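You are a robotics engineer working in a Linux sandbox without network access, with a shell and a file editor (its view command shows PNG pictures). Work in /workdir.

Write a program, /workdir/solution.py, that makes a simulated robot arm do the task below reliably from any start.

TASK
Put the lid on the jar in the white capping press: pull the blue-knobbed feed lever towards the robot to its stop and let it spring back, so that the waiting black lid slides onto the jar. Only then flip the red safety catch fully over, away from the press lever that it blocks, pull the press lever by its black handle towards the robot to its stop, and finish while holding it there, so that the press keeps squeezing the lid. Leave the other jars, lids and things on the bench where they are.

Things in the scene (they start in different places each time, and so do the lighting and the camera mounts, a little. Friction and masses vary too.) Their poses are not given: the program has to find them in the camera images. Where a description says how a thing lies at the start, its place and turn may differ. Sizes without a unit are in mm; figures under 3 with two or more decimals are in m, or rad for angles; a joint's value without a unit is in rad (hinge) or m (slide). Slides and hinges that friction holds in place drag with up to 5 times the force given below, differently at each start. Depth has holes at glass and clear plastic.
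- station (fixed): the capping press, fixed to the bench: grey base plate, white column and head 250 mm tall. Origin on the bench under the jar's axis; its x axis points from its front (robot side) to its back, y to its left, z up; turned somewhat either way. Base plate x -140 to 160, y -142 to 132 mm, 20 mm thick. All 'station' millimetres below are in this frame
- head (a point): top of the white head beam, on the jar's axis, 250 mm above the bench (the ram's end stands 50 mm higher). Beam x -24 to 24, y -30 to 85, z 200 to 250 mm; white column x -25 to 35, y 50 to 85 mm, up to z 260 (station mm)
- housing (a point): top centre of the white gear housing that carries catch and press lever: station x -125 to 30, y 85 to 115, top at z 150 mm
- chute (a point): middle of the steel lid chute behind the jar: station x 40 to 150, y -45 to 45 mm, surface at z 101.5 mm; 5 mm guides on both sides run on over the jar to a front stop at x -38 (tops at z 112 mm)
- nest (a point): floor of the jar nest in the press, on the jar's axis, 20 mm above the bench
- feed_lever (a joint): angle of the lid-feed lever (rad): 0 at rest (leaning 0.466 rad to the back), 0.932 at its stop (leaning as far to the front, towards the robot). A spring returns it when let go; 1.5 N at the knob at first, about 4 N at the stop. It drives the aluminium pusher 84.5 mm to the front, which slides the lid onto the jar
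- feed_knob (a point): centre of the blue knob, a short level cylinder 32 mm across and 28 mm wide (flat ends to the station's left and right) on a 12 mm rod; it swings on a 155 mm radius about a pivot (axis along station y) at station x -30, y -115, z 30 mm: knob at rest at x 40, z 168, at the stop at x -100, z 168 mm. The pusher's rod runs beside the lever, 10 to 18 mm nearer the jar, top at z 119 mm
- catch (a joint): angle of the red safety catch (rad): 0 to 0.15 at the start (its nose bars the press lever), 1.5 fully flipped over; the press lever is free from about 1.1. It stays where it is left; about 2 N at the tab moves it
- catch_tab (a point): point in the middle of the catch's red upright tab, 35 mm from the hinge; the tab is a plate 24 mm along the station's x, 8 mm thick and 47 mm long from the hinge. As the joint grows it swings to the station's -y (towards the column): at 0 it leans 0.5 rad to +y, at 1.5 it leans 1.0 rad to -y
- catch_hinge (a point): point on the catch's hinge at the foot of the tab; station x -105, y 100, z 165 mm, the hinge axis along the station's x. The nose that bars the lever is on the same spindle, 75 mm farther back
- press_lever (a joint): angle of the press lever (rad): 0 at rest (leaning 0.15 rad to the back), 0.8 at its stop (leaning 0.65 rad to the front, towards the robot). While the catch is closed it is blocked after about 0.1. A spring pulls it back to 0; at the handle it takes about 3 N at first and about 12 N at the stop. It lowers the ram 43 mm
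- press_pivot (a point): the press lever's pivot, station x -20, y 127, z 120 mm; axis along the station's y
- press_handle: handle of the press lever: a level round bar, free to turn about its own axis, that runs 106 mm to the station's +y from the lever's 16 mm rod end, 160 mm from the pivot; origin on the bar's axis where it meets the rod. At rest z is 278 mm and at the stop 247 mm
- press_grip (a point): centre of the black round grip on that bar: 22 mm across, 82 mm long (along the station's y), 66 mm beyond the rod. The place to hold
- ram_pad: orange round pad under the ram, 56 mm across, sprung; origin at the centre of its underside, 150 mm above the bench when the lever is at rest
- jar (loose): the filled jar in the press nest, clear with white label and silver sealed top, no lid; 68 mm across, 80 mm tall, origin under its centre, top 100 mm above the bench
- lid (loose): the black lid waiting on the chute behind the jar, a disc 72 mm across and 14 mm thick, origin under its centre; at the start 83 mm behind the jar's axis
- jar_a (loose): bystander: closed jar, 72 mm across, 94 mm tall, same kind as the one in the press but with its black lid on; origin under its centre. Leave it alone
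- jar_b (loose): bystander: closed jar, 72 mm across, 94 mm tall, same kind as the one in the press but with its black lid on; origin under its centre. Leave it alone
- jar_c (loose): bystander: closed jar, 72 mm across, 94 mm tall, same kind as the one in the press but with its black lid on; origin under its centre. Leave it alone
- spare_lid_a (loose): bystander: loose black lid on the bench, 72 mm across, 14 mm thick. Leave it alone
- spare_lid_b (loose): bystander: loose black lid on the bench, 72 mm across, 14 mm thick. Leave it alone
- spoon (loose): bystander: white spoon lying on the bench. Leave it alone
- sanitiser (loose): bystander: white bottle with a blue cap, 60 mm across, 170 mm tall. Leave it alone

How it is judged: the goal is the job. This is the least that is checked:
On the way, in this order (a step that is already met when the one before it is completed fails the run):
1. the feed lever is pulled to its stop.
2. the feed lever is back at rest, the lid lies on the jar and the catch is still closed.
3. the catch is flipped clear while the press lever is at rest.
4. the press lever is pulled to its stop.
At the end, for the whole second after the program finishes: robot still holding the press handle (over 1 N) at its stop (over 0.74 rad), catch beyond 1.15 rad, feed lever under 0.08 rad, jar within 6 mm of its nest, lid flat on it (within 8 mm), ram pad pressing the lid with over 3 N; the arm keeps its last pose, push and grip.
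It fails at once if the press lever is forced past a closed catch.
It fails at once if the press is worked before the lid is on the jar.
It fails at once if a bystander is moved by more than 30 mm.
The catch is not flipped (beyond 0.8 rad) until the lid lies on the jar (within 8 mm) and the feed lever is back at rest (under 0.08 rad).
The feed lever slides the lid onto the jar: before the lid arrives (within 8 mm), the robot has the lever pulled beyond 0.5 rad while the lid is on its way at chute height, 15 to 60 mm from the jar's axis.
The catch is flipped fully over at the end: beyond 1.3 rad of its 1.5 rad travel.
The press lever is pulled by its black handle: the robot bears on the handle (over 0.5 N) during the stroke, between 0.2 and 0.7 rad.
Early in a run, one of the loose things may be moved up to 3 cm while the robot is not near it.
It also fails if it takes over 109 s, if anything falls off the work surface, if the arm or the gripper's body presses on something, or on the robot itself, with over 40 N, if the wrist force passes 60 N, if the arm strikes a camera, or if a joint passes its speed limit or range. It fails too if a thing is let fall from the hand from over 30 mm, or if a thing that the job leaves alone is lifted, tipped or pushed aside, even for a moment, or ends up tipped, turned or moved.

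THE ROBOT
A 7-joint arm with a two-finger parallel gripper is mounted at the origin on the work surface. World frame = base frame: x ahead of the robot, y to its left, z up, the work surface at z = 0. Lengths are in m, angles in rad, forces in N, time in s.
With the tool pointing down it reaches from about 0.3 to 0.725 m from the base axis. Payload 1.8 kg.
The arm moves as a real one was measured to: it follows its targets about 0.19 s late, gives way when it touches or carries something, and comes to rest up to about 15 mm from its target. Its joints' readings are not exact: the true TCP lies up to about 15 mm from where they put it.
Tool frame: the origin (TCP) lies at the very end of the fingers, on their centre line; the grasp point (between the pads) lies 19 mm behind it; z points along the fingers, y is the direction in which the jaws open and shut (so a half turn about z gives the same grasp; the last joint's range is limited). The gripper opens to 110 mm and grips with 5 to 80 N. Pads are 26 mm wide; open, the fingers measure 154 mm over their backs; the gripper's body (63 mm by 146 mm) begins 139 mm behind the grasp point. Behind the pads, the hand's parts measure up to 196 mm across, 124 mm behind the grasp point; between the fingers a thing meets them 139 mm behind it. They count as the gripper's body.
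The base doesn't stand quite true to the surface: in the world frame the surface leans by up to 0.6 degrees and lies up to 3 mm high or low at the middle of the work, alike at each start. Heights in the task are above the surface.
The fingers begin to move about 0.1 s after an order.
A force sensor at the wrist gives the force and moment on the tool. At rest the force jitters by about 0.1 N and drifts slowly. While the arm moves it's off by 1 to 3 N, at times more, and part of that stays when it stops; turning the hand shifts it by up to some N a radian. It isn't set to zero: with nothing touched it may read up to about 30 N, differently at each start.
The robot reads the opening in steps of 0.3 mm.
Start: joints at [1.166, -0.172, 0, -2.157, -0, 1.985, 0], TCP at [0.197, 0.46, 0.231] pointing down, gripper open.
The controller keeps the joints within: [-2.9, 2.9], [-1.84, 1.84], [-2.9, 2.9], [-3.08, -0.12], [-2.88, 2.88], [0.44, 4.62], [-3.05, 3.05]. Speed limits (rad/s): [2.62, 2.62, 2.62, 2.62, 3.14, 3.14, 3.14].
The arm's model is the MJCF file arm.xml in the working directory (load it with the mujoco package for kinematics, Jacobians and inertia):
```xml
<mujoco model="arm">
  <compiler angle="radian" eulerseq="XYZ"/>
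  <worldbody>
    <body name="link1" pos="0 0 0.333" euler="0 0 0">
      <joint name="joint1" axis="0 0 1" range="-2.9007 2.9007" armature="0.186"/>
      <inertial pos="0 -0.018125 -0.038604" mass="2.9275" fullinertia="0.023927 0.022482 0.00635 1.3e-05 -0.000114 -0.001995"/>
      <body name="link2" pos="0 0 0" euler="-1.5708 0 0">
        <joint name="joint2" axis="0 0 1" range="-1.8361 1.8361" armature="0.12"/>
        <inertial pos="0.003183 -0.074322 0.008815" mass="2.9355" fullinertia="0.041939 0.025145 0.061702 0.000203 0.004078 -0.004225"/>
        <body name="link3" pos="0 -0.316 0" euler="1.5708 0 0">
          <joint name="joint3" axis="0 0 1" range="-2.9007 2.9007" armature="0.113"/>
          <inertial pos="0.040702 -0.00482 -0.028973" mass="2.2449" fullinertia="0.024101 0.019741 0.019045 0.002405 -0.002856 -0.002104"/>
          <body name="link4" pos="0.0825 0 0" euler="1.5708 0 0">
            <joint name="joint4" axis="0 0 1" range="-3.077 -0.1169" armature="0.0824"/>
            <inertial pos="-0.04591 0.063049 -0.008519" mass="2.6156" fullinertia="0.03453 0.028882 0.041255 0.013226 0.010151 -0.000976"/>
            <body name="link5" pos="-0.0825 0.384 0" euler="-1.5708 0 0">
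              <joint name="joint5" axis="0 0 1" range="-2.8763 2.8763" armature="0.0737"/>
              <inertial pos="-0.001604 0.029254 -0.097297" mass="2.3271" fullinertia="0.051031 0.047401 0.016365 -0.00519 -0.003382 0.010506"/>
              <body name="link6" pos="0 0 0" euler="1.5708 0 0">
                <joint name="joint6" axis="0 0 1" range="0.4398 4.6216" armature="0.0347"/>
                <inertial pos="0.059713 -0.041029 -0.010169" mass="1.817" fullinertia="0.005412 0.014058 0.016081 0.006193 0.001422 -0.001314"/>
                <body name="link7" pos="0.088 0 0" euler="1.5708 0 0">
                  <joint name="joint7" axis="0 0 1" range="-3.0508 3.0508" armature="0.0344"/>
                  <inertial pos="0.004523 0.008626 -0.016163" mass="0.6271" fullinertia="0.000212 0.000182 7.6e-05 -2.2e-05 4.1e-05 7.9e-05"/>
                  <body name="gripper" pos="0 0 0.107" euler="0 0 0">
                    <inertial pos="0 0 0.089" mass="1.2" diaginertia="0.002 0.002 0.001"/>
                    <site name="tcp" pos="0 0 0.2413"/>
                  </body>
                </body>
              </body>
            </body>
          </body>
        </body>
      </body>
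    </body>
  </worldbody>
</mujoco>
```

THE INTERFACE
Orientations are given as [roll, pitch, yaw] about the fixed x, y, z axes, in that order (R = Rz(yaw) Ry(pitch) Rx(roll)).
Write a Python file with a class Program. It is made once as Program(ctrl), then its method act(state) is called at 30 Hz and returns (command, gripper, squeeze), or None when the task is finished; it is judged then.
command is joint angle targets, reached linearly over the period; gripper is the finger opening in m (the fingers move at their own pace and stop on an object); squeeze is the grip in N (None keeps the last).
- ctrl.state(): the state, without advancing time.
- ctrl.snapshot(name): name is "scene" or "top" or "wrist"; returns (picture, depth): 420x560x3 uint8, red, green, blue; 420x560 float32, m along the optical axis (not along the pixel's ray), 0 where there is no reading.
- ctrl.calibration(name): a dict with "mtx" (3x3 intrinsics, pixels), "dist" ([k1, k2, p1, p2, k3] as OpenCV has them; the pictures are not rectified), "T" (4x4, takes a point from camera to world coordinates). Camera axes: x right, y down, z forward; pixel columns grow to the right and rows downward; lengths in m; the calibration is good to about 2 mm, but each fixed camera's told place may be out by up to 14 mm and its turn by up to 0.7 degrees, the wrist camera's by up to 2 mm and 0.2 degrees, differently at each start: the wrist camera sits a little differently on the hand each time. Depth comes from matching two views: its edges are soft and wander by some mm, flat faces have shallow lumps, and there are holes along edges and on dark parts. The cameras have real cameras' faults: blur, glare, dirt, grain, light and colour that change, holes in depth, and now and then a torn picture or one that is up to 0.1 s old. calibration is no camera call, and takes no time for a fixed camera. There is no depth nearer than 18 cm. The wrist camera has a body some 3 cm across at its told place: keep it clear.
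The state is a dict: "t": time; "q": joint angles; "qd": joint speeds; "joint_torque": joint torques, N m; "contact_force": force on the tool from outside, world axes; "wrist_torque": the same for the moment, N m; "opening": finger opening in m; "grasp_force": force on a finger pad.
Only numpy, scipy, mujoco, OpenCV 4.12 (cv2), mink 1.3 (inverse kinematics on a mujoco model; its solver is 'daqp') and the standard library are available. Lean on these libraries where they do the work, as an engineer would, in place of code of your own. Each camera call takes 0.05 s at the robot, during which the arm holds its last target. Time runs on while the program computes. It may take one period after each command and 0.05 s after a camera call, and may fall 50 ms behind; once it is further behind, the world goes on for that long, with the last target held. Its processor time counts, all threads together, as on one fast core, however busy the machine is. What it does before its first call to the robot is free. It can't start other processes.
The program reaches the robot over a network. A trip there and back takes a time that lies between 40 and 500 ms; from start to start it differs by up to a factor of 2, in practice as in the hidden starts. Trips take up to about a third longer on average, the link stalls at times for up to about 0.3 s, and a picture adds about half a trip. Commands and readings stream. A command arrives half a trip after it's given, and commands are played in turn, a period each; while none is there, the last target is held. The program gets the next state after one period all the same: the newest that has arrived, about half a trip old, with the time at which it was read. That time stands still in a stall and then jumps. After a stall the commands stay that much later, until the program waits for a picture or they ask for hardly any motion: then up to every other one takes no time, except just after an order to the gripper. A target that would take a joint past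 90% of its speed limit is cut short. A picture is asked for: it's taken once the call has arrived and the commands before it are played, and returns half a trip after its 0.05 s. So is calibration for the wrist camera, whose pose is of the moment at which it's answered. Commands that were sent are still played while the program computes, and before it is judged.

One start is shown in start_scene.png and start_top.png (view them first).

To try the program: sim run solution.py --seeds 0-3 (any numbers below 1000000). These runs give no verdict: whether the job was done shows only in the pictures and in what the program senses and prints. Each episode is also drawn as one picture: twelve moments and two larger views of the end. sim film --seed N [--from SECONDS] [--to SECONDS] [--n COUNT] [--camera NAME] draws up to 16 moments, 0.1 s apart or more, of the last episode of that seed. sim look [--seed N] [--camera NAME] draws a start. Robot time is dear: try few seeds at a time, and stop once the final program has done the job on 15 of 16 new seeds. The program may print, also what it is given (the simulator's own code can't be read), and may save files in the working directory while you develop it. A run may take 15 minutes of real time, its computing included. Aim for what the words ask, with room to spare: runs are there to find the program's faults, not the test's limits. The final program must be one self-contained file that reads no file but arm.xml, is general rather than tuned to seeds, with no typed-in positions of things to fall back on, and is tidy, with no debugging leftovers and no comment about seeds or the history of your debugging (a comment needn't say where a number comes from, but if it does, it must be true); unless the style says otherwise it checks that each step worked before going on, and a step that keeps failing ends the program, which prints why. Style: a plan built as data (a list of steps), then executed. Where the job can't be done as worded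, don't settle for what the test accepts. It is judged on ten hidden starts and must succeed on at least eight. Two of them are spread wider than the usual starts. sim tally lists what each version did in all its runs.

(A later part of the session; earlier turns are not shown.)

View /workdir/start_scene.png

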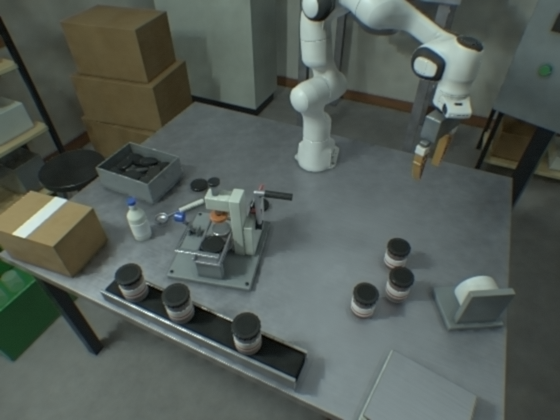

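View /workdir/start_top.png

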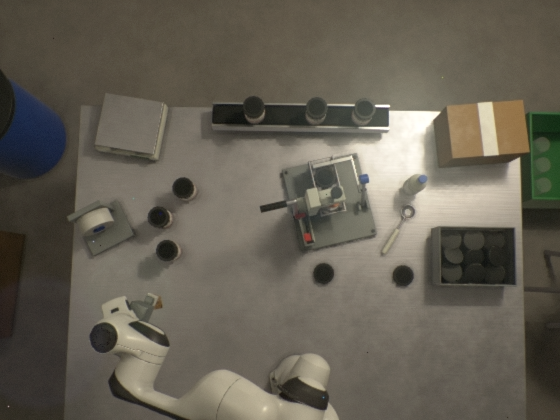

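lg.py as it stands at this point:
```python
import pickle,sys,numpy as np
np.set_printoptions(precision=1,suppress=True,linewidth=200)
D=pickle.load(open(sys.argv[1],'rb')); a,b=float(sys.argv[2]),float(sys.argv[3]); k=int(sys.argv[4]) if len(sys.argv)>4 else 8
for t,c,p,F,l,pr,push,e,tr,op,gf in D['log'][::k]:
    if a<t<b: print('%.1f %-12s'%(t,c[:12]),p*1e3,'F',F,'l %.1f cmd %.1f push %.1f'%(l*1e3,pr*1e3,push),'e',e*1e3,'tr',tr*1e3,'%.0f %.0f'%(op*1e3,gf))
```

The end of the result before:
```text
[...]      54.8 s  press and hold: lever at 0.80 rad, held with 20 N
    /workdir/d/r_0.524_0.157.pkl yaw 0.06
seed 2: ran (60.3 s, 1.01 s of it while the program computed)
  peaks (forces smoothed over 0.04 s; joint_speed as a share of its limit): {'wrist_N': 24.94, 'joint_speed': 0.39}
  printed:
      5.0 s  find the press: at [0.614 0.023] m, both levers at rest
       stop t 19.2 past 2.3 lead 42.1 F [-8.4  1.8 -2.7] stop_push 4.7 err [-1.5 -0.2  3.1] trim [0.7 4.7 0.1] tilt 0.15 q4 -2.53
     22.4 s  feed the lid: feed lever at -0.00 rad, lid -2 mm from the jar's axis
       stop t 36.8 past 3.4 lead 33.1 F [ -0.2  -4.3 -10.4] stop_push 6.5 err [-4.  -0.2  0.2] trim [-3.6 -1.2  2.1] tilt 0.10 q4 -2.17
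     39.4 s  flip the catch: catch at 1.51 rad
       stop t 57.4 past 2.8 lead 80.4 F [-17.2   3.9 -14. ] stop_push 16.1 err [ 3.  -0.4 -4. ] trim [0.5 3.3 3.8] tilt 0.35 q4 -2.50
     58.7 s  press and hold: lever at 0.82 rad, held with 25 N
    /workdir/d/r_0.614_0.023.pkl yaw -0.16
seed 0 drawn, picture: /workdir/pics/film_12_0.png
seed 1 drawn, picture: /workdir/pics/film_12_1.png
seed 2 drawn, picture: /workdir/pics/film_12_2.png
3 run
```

```bash
cd /workdir; python lg.py d/r_0.614_0.023.pkl 17 22 5;python lg.py d/r_0.614_0.023.pkl 31 39 6; python lg.py d/r_0.614_0.023.pkl 53 60 6; sim film --seed 0 --from 15 --to 22 --n 12 --camera wrist;  sim film --seed 0 --from 31 --to 57.8 --n 16 --camera scene
```

View /workdir/pics/film_12_0.png

```text
17.1 pull_to_stop [ -43.9 -115.   163.2] F [-3.5 -0.2 -2. ] l -25.7 cmd 6.4 push 4.0 e [-1.  -0.   3.3] tr [ 1.4  4.7 -1.6] 1 2
17.3 pull_to_stop [ -48.1 -115.   161.9] F [-3.2 -0.  -1.9] l -21.2 cmd 9.6 push 3.7 e [-1.1 -0.   3.2] tr [ 1.3  4.7 -1.3] 1 2
17.4 pull_to_stop [ -51.8 -115.   160.4] F [-3.5 -0.2 -2.1] l -16.9 cmd 12.7 push 4.0 e [-1.3 -0.   3.4] tr [ 1.2  4.7 -1. ] 1 2
17.6 pull_to_stop [ -55.7 -115.   158.8] F [-3.6  0.  -2. ] l -12.7 cmd 15.7 push 4.1 e [-1.4  0.   3.4] tr [ 1.1  4.7 -0.6] 1 2
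17.8 pull_to_stop [ -59.3 -115.   157.1] F [-3.4  0.2 -1.9] l -8.7 cmd 18.7 push 3.9 e [-1.5  0.   3.5] tr [ 0.9  4.7 -0.3] 1 2
17.9 pull_to_stop [ -62.  -115.   155.8] F [-3.5  0.1 -2.2] l -5.4 cmd 21.7 push 4.1 e [-1.6  0.   3.6] tr [0.7 4.7 0.1] 1 2
18.1 pull_to_stop [ -64.7 -115.   154.5] F [-3.5  0.3 -2.3] l -2.4 cmd 24.7 push 4.2 e [-1.7  0.   3.5] tr [0.7 4.7 0.1] 1 2
18.3 pull_to_stop [ -67.5 -115.   153.2] F [-3.9  0.1 -2.2] l 0.8 cmd 27.7 push 4.5 e [-1.7  0.   3.5] tr [0.7 4.7 0.1] 1 2
18.4 pull_to_stop [ -68.7 -115.   152.7] F [-4.6  0.2 -2.2] l 2.1 cmd 30.7 push 5.0 e [-1.7 -0.   3.4] tr [0.7 4.7 0.1] 1 3
18.6 pull_to_stop [ -68.8 -114.9  152.8] F [-5.5  0.4 -2. ] l 2.1 cmd 33.7 push 5.8 e [-1.6 -0.1  3.3] tr [0.7 4.7 0.1] 1 3
18.8 pull_to_stop [ -68.9 -114.9  152.8] F [-6.4  0.9 -2.4] l 2.1 cmd 36.7 push 6.8 e [-1.6 -0.1  3.3] tr [0.7 4.7 0.1] 1 3
18.9 pull_to_stop [ -68.9 -114.9  152.8] F [-7.2  1.2 -2.4] l 2.1 cmd 39.7 push 7.5 e [-1.6 -0.1  3.2] tr [0.7 4.7 0.1] 1 4
19.0 pull_to_stop [ -69.  -114.8  152.8] F [-7.6  1.3 -2.5] l 2.1 cmd 42.7 push 7.9 e [-1.6 -0.2  3.2] tr [0.7 4.7 0.1] 1 4
19.3 wait         [ -69.1 -114.8  152.9] F [-8.8  2.1 -2.8] l 2.3 cmd 44.5 push 9.1 e [-1.5 -0.2  3.1] tr [0.7 4.7 0.1] 1 5
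19.4 wait         [ -69.2 -114.7  153. ] F [-9.6  2.2 -2.8] l 2.3 cmd 44.5 push 9.9 e [-1.5 -0.3  3. ] tr [0.7 4.7 0.1] 1 5
19.6 ease_back    [ -69.3 -114.7  153. ] F [-10.6   2.3  -2.9] l 2.3 cmd 38.5 push 10.8 e [-1.4 -0.3  2.9] tr [0.7 4.7 0.1] 1 6
19.8 ease_back    [ -69.3 -114.7  153.1] F [-11.5   2.4  -3.1] l 2.3 cmd 28.5 push 11.7 e [-1.4 -0.3  2.9] tr [0.7 4.7 0.1] 1 6
19.9 set_jaws     [ -69.2 -114.7  153.2] F [-11.8   2.3  -2.7] l 2.3 cmd 22.3 push 11.8 e [-1.4 -0.3  2.8] tr [0.7 4.7 0.1] 1 6
20.1 wait         [ -69.  -114.7  153.4] F [-11.5   2.2  -1.8] l 2.1 cmd 22.3 push 11.1 e [-1.3 -0.3  2.7] tr [0.7 4.7 0.1] 1 6
20.2 wait         [ -68.3 -114.7  153.7] F [-9.1  2.   0.2] l 1.3 cmd 22.3 push 8.0 e [-1.4 -0.3  2.8] tr [0.7 4.7 0.1] 1 4
20.4 wait         [ -69.7 -114.8  153.3] F [-5.4  1.6 -1.3] l 2.6 cmd 22.3 push 5.4 e [-1.2 -0.2  2.5] tr [0.7 4.7 0.1] 33 0
20.6 wait         [ -82.  -114.7  147.1] F [ 0.4 -0.4  0.7] l 16.3 cmd 22.3 push -0.7 e [-1.3 -0.3  2.7] tr [0.7 4.7 0.1] 59 0
20.8 wait         [ -83.9 -114.8  146.1] F [-0.  -0.2  0.3] l 18.6 cmd 22.3 push -0.1 e [-1.3 -0.2  2.7] tr [0.7 4.7 0.1] 60 0
20.9 wait         [ -84.2 -114.8  146. ] F [-0.1  0.   0.2] l 18.8 cmd 22.3 push -0.0 e [-1.3 -0.2  2.6] tr [0.7 4.7 0.1] 60 0
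21.1 go           [ -84.2 -114.8  146. ] F [-0.1 -0.   0.1] l 18.8 cmd 22.3 push 0.0 e [-1.3 -0.2  2.6] tr [0.7 4.7 0.1] 60 0
21.3 go           [ -84.2 -114.8  146. ] F [-0.1  0.   0.1] l 18.8 cmd 22.3 push 0.0 e [-1.3 -0.2  2.6] tr [0.7 4.7 0.1] 60 0
21.4 go           [ -84.4 -114.8  145.9] F [-0.1  0.   0.1] l 19.1 cmd 22.3 push 0.1 e [-1.3 -0.2  2.6] tr [0.7 4.7 0.1] 60 0
21.6 look         [ -86.5 -115.2  154.3] F [0.3 0.1 2.1] l 17.3 cmd 22.3 push -1.2 e [ 2.5  0.2 -5. ] tr [0.7 4.7 0.1] 60 0
21.8 look         [ -84.9 -118.2  188.7] F [0.2 0.2 0.8] l 0.6 cmd 22.3 push -0.5 e [ 15.7   3.2 -32.1] tr [0.7 4.7 0.1] 60 0
21.9 look         [ -83.4 -124.   234.6] F [-1.1  1.2 -1.8] l -14.4 cmd 22.3 push 1.6 e [ 28.1   9.  -71.8] tr [0.7 4.7 0.1] 60 0
31.1 engage       [-104.7  143.6  185. ] F [ 0.  -0.   0.1] l -71.1 cmd -71.1 push 0.0 e [-0.3 -0.1 -0.2] tr [ 5.3 -1.6  1.2] 1 0
31.3 pull_to_stop [-104.7  143.6  185.1] F [0. 0. 0.] l -71.1 cmd -69.8 push -0.0 e [-0.3 -0.1 -0.3] tr [ 5.3 -1.6  1.2] 1 0
31.5 pull_to_stop [-104.7  143.6  185. ] F [-0.  -0.1  0. ] l -71.1 cmd -66.0 push 0.1 e [-0.3 -0.1 -0.2] tr [ 5.2 -1.6  1.2] 1 0
31.7 pull_to_stop [-104.6  143.6  185.1] F [ 0.  0. -0.] l -71.1 cmd -62.0 push -0.0 e [-0.4 -0.1 -0.2] tr [ 5.2 -1.6  1.2] 1 0
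31.9 pull_to_stop [-104.1  142.2  184.9] F [ 0.1 -0.   0. ] l -70.4 cmd -58.0 push 0.0 e [-0.9  0.1  0.3] tr [ 5.1 -1.6  1.2] 1 0
32.1 pull_to_stop [-102.7  139.1  184.5] F [ 0.1 -0.   0.2] l -67.6 cmd -54.0 push 0.1 e [-2.3  0.6  1.7] tr [ 4.9 -1.6  1.3] 1 0
32.3 pull_to_stop [-101.7  136.   184.4] F [ 0.  -0.2  0.1] l -64.6 cmd -50.0 push 0.2 e [-3.3  1.   2.7] tr [ 4.6 -1.5  1.6] 1 0
32.5 pull_to_stop [-101.6  132.6  185.7] F [ 0.  -0.2 -0. ] l -61.1 cmd -46.0 push 0.2 e [-3.4  1.   2.7] tr [ 4.2 -1.3  1.9] 1 0
32.7 pull_to_stop [-101.8  129.1  187.5] F [0.2 0.1 0.1] l -57.1 cmd -42.0 push -0.1 e [-3.2  0.8  2.3] tr [ 3.8 -1.2  2.2] 1 0
32.9 pull_to_stop [-101.9  127.6  188.9] F [ 0.2 -1.2  0.3] l -55.4 cmd -38.0 push 1.3 e [-3.1  0.5  1.4] tr [ 3.4 -1.2  2.4] 1 1
33.1 pull_to_stop [-101.8  127.2  189.8] F [ 0.2 -2.2  0.7] l -54.6 cmd -34.0 push 2.3 e [-3.2  0.3  0.8] tr [ 3.  -1.1  2.5] 1 1
33.3 pull_to_stop [-101.7  126.9  190.5] F [ 0.3 -3.4  1.2] l -54.1 cmd -30.0 push 3.6 e [-3.3  0.1  0.3] tr [ 2.6 -1.1  2.6] 1 2
33.5 pull_to_stop [-101.6  126.3  191. ] F [ 0.4 -4.5  1.4] l -53.4 cmd -26.0 push 4.7 e [-3.4 -0.  -0. ] tr [ 2.2 -1.1  2.6] 1 2
33.7 pull_to_stop [-101.5  123.7  192.3] F [ 0.4 -4.8  1. ] l -50.4 cmd -22.0 push 4.9 e [-3.5 -0.1 -0.3] tr [ 1.8 -1.1  2.6] 1 2
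33.9 pull_to_stop [-101.4  119.9  194. ] F [ 0.3 -4.6  0.8] l -46.4 cmd -18.0 push 4.6 e [-3.6 -0.2 -0.6] tr [ 1.4 -1.1  2.5] 1 2
34.1 pull_to_stop [-101.3  116.5  195. ] F [-0.3 -4.6  0.3] l -42.9 cmd -14.0 push 4.6 e [-3.7 -0.2 -0.8] tr [ 1.  -1.1  2.5] 1 2
34.3 pull_to_stop [-101.3  112.7  195.9] F [-0.5 -4.9 -0.2] l -39.1 cmd -10.0 push 4.8 e [-3.7 -0.2 -1.1] tr [ 0.5 -1.2  2.3] 1 2
34.5 pull_to_stop [-101.2  109.3  196.5] F [-0.6 -4.8 -0.2] l -35.6 cmd -6.0 push 4.7 e [-3.8 -0.2 -1.1] tr [ 0.1 -1.2  2.2] 1 2
34.7 pull_to_stop [-101.1  105.4  196.8] F [-0.8 -4.8 -0.2] l -31.6 cmd -2.0 push 4.7 e [-3.9 -0.1 -0.9] tr [-0.4 -1.2  2.1] 1 2
34.9 pull_to_stop [-101.1  101.8  196.8] F [-1.2 -4.5 -1. ] l -28.1 cmd 2.0 push 4.5 e [-3.9 -0.  -0.4] tr [-0.9 -1.2  2. ] 1 2
35.1 pull_to_stop [-101.    98.2  196.5] F [-0.9 -4.9 -1.6] l -24.6 cmd 6.0 push 4.9 e [-4.   0.  -0.1] tr [-1.3 -1.2  2. ] 1 3
35.3 pull_to_stop [-101.    96.2  196.1] F [-1.  -5.4 -3.1] l -22.6 cmd 10.0 push 5.7 e [-4. -0.  0.] tr [-1.8 -1.2  2. ] 1 3
35.5 pull_to_stop [-101.    93.3  195.5] F [-0.5 -5.7 -4.5] l -19.6 cmd 13.7 push 6.5 e [-4.  -0.   0.2] tr [-2.3 -1.2  2. ] 1 3
35.7 pull_to_stop [-101.    88.6  193.9] F [-0.7 -5.1 -5.1] l -14.6 cmd 17.3 push 6.6 e [-4.  -0.1  0.3] tr [-2.8 -1.2  2. ] 1 3
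35.9 pull_to_stop [-101.    83.6  191.4] F [-1.3 -4.4 -5.4] l -8.9 cmd 20.9 push 6.5 e [-4.  -0.1  0.2] tr [-3.2 -1.2  2.1] 1 3
36.1 pull_to_stop [-101.    79.7  188.7] F [-1.  -3.8 -5.4] l -4.1 cmd 24.5 push 6.4 e [-4.  -0.1  0.1] tr [-3.6 -1.2  2.1] 1 3
36.3 pull_to_stop [-101.    75.8  184.8] F [-1.3 -3.2 -5.8] l 1.4 cmd 28.1 push 6.4 e [-4.  -0.1  0.1] tr [-3.6 -1.2  2.1] 1 3
36.5 pull_to_stop [-101.    74.7  183.6] F [-0.4 -3.6 -8.6] l 3.1 cmd 31.7 push 8.7 e [-4.  -0.2  0.2] tr [-3.6 -1.2  2.1] 1 4
36.7 pull_to_stop [-101.    74.6  183.3] F [-0.4 -4.  -9.6] l 3.4 cmd 35.3 push 9.7 e [-4.  -0.2  0.2] tr [-3.6 -1.2  2.1] 1 5
36.9 ease_back    [-101.    74.4  183.2] F [ -0.   -4.8 -11.1] l 3.6 cmd 28.5 push 11.4 e [-4.  -0.2  0.2] tr [-3.6 -1.2  2.1] 1 6
37.1 ease_back    [-100.9   74.3  183. ] F [  0.5  -5.8 -12.6] l 3.6 cmd 16.5 push 13.1 e [-4.1 -0.2  0.2] tr [-3.6 -1.2  2.1] 1 7
37.3 ease_back    [-100.9   74.2  183.1] F [  0.9  -6.3 -13.3] l 3.6 cmd 4.5 push 14.1 e [-4.1 -0.1  0.1] tr [-3.6 -1.2  2.1] 1 7
37.5 ease_back    [-101.    74.6  183.4] F [ -0.1  -4.8 -10.5] l 3.1 cmd -6.6 push 10.9 e [-4.  -0.2  0.2] tr [-3.6 -1.2  2.1] 1 5
37.6 rise         [-101.    75.   183.7] F [-0.7 -2.5 -8. ] l 2.9 cmd -6.6 push 7.5 e [-4.  -0.3  0.3] tr [-3.6 -1.2  2.1] 1 4
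37.9 rise         [-104.1   76.   185. ] F [-1.  -0.9 -2.8] l 1.1 cmd -6.6 push 2.6 e [-0.9 -0.2  0.2] tr [-3.6 -1.2  2.1] 1 0
38.1 go           [-108.8   77.8  187.1] F [ 0.1 -0.1 -0.3] l -1.6 cmd -6.6 push 0.2 e [ 3.8 -0.1  0.1] tr [-3.6 -1.2  2.1] 1 0
38.3 go           [-108.5   78.1  194.2] F [0.5 0.2 0.8] l -6.1 cmd -6.6 push -0.6 e [ 3.5  3.  -4. ] tr [-3.6 -1.2  2.1] 1 0
38.5 go           [-103.4   78.2  218.8] F [-0.5 -0.2  0.7] l -14.1 cmd -6.6 push -0.1 e [ -1.6  10.1 -24.6] tr [-3.6 -1.2  2.1] 1 0
38.7 look         [-100.8   79.   238.7] F [-0.3 -0.2 -0.5] l -17.4 cmd -6.6 push 0.4 e [ -4.2  12.8 -43.4] tr [-3.6 -1.2  2.1] 1 0
38.9 look         [-106.5   88.   249. ] F [-0.2  0.5  0.8] l -21.6 cmd -6.6 push -0.6 e [  1.5   8.1 -52.8] tr [-3.6 -1.2  2.1] 1 0
53.1 pull_to_stop [-80.8 193.5 247.4] F [-5.   2.1 -4.4] l -34.7 cmd 3.7 push 6.4 e [ 1.7 -0.5 -3.7] tr [0.5 3.3 3.8] 19 50
53.3 pull_to_stop [-86.6 193.4 244.7] F [-4.3  2.  -5.2] l -28.5 cmd 8.7 push 6.2 e [ 1.9 -0.4 -3.8] tr [0.5 3.3 3.8] 19 50
53.5 pull_to_stop [-92.2 193.3 242. ] F [-4.3  2.1 -5.6] l -22.7 cmd 12.9 push 6.4 e [ 2.1 -0.3 -3.8] tr [0.5 3.3 3.8] 19 50
53.7 pull_to_stop [-96.4 193.2 239.7] F [-4.3  1.9 -5.8] l -18.0 cmd 16.6 push 6.7 e [ 2.3 -0.2 -3.9] tr [0.5 3.3 3.8] 19 50
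53.9 pull_to_stop [-97.2 193.2 239.2] F [-5.4  1.9 -6.5] l -17.0 cmd 20.2 push 8.0 e [ 2.3 -0.2 -3.9] tr [0.5 3.3 3.8] 19 50
54.1 pull_to_stop [-99.4 193.2 238. ] F [-5.5  2.3 -7.2] l -14.5 cmd 23.8 push 8.4 e [ 2.4 -0.2 -3.9] tr [0.5 3.3 3.8] 19 50
54.3 pull_to_stop [-101.2  193.2  236.9] F [-5.6  2.4 -7.5] l -12.5 cmd 27.4 push 8.8 e [ 2.5 -0.2 -3.9] tr [0.5 3.3 3.8] 19 50
54.5 pull_to_stop [-103.1  193.2  235.7] F [-6.   2.6 -7.9] l -10.5 cmd 31.0 push 9.4 e [ 2.6 -0.2 -3.9] tr [0.5 3.3 3.8] 19 50
54.7 pull_to_stop [-104.8  193.1  234.6] F [-6.2  2.4 -8.4] l -8.5 cmd 34.6 push 9.9 e [ 2.7 -0.1 -3.9] tr [0.5 3.3 3.8] 19 50
54.9 pull_to_stop [-106.8  193.1  233.3] F [-6.2  2.6 -8.8] l -6.2 cmd 38.2 push 10.1 e [ 2.8 -0.1 -3.9] tr [0.5 3.3 3.8] 19 50
55.1 pull_to_stop [-108.6  193.1  232.1] F [-6.5  2.8 -9.2] l -4.0 cmd 41.8 push 10.7 e [ 2.8 -0.1 -3.9] tr [0.5 3.3 3.8] 19 50
55.3 pull_to_stop [-110.5  193.1  230.7] F [-6.8  2.9 -9.6] l -1.7 cmd 45.4 push 11.2 e [ 2.9 -0.1 -4. ] tr [0.5 3.3 3.8] 19 50
55.5 pull_to_stop [-112.3  193.   229.5] F [-7.3  2.8 -9.6] l 0.5 cmd 49.0 push 11.6 e [ 3. -0. -4.] tr [0.5 3.3 3.8] 19 50
55.7 pull_to_stop [-113.6  193.   228.5] F [-8.1  3.  -9.9] l 2.0 cmd 52.6 push 12.4 e [ 3. -0. -4.] tr [0.5 3.3 3.8] 19 50
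55.9 pull_to_stop [-113.7  193.1  228.5] F [ -9.1   2.9 -10.6] l 2.3 cmd 56.2 push 13.6 e [ 3.  -0.1 -4. ] tr [0.5 3.3 3.8] 19 50
56.1 pull_to_stop [-113.8  193.1  228.4] F [-10.1   3.2 -11. ] l 2.3 cmd 59.8 push 14.7 e [ 3.  -0.1 -4. ] tr [0.5 3.3 3.8] 19 50
56.3 pull_to_stop [-113.8  193.1  228.3] F [-11.1   3.1 -11.4] l 2.3 cmd 63.4 push 15.8 e [ 3.  -0.1 -4. ] tr [0.5 3.3 3.8] 19 50
56.5 pull_to_stop [-113.9  193.2  228.3] F [-12.3   3.2 -11.9] l 2.5 cmd 67.0 push 16.9 e [ 3.  -0.2 -4. ] tr [0.5 3.3 3.8] 19 50
56.7 pull_to_stop [-113.9  193.2  228.3] F [-13.2   3.3 -12.4] l 2.5 cmd 70.6 push 18.0 e [ 3.  -0.2 -4. ] tr [0.5 3.3 3.8] 19 50
56.9 pull_to_stop [-114.   193.3  228.2] F [-14.4   3.5 -12.8] l 2.5 cmd 74.2 push 19.2 e [ 3.  -0.3 -4. ] tr [0.5 3.3 3.8] 19 50
57.1 pull_to_stop [-114.1  193.3  228.2] F [-15.4   3.6 -13.3] l 2.8 cmd 77.8 push 20.3 e [ 3.  -0.3 -4. ] tr [0.5 3.3 3.8] 19 50
57.3 pull_to_stop [-114.1  193.4  228.1] F [-16.4   3.8 -13.7] l 2.8 cmd 81.4 push 21.3 e [ 3.  -0.4 -4. ] tr [0.5 3.3 3.8] 19 50
57.5 wait         [-114.2  193.4  228.1] F [-17.5   3.9 -14.2] l 2.8 cmd 83.2 push 22.5 e [ 3.  -0.4 -4. ] tr [0.5 3.3 3.8] 19 50
57.7 wait         [-114.3  193.5  228.1] F [-18.5   3.9 -14.7] l 3.0 cmd 83.2 push 23.7 e [ 3.  -0.5 -4. ] tr [0.5 3.3 3.8] 19 50
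57.9 wait         [-114.3  193.5  228. ] F [-19.4   4.  -15.1] l 3.0 cmd 83.2 push 24.6 e [ 3.  -0.5 -4. ] tr [0.5 3.3 3.8] 19 50
58.1 rest         [-114.3  193.5  228. ] F [-19.5   3.9 -15. ] l 3.0 cmd 83.2 push 24.6 e [ 3.  -0.5 -4. ] tr [0.5 3.3 3.8] 19 50
58.3 rest         [-114.3  193.5  228. ] F [-19.6   3.9 -15. ] l 3.0 cmd 83.2 push 24.6 e [ 3.  -0.5 -4. ] tr [0.5 3.3 3.8] 19 50
58.5 rest         [-114.3  193.5  228.1] F [-19.5   3.9 -15. ] l 3.0 cmd 83.2 push 24.6 e [ 3.  -0.5 -4. ] tr [0.5 3.3 3.8] 19 50
58.7 rest         [-114.3  193.5  228. ] F [-19.5   3.9 -15. ] l 3.0 cmd 83.2 push 24.6 e [ 3.  -0.5 -4. ] tr [0.5 3.3 3.8] 19 50
picture: /workdir/pics/part_0_0.png
picture: /workdir/pics/part_1_0.png
```

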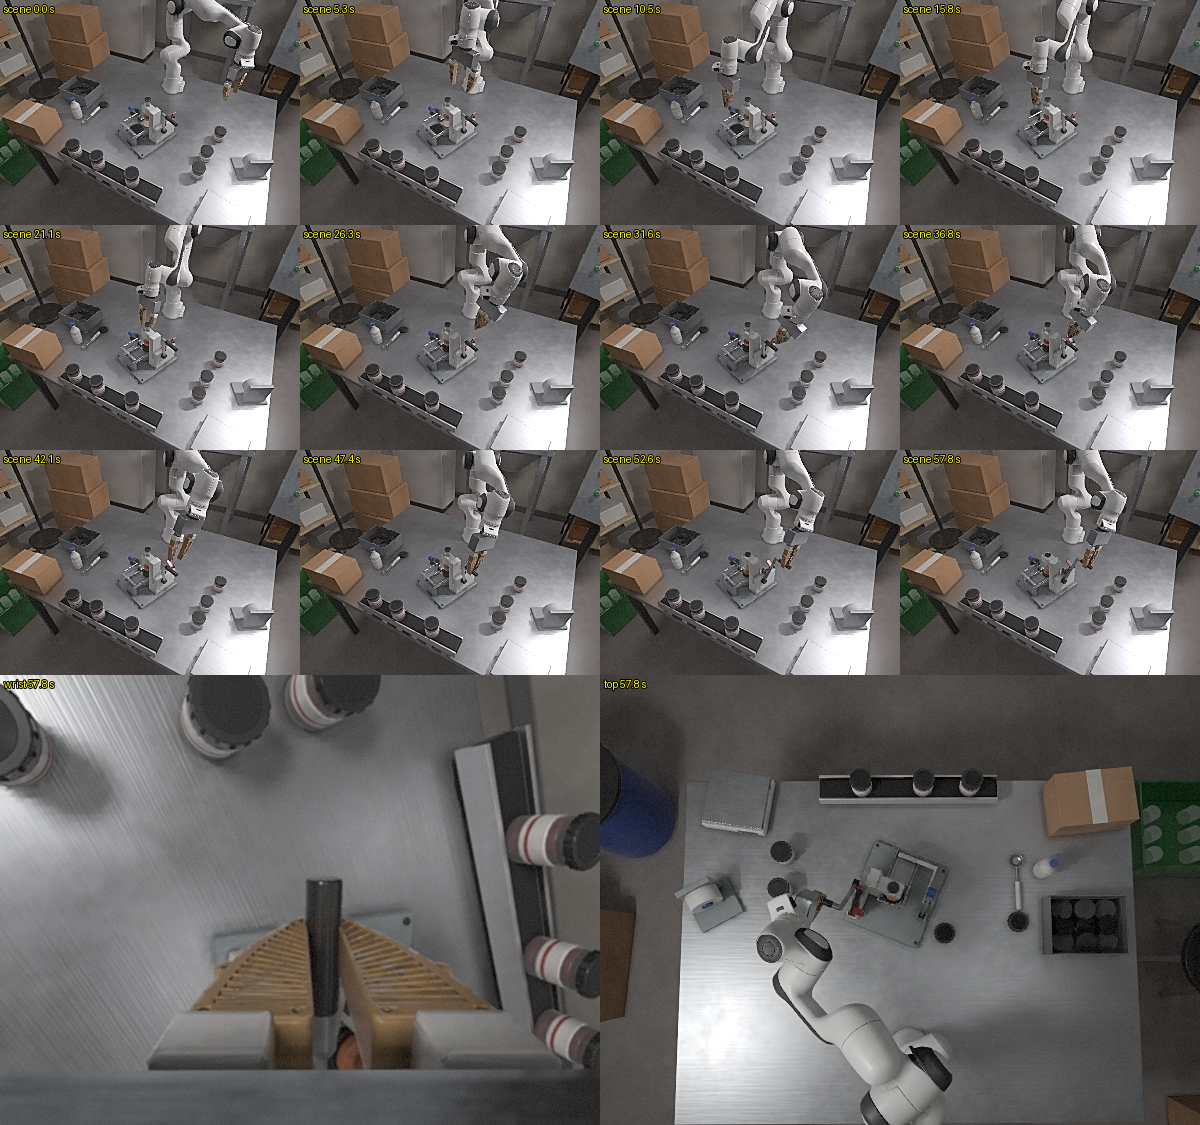

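View /workdir/pics/part_0_0.png

View /workdir/pics/part_1_0.png

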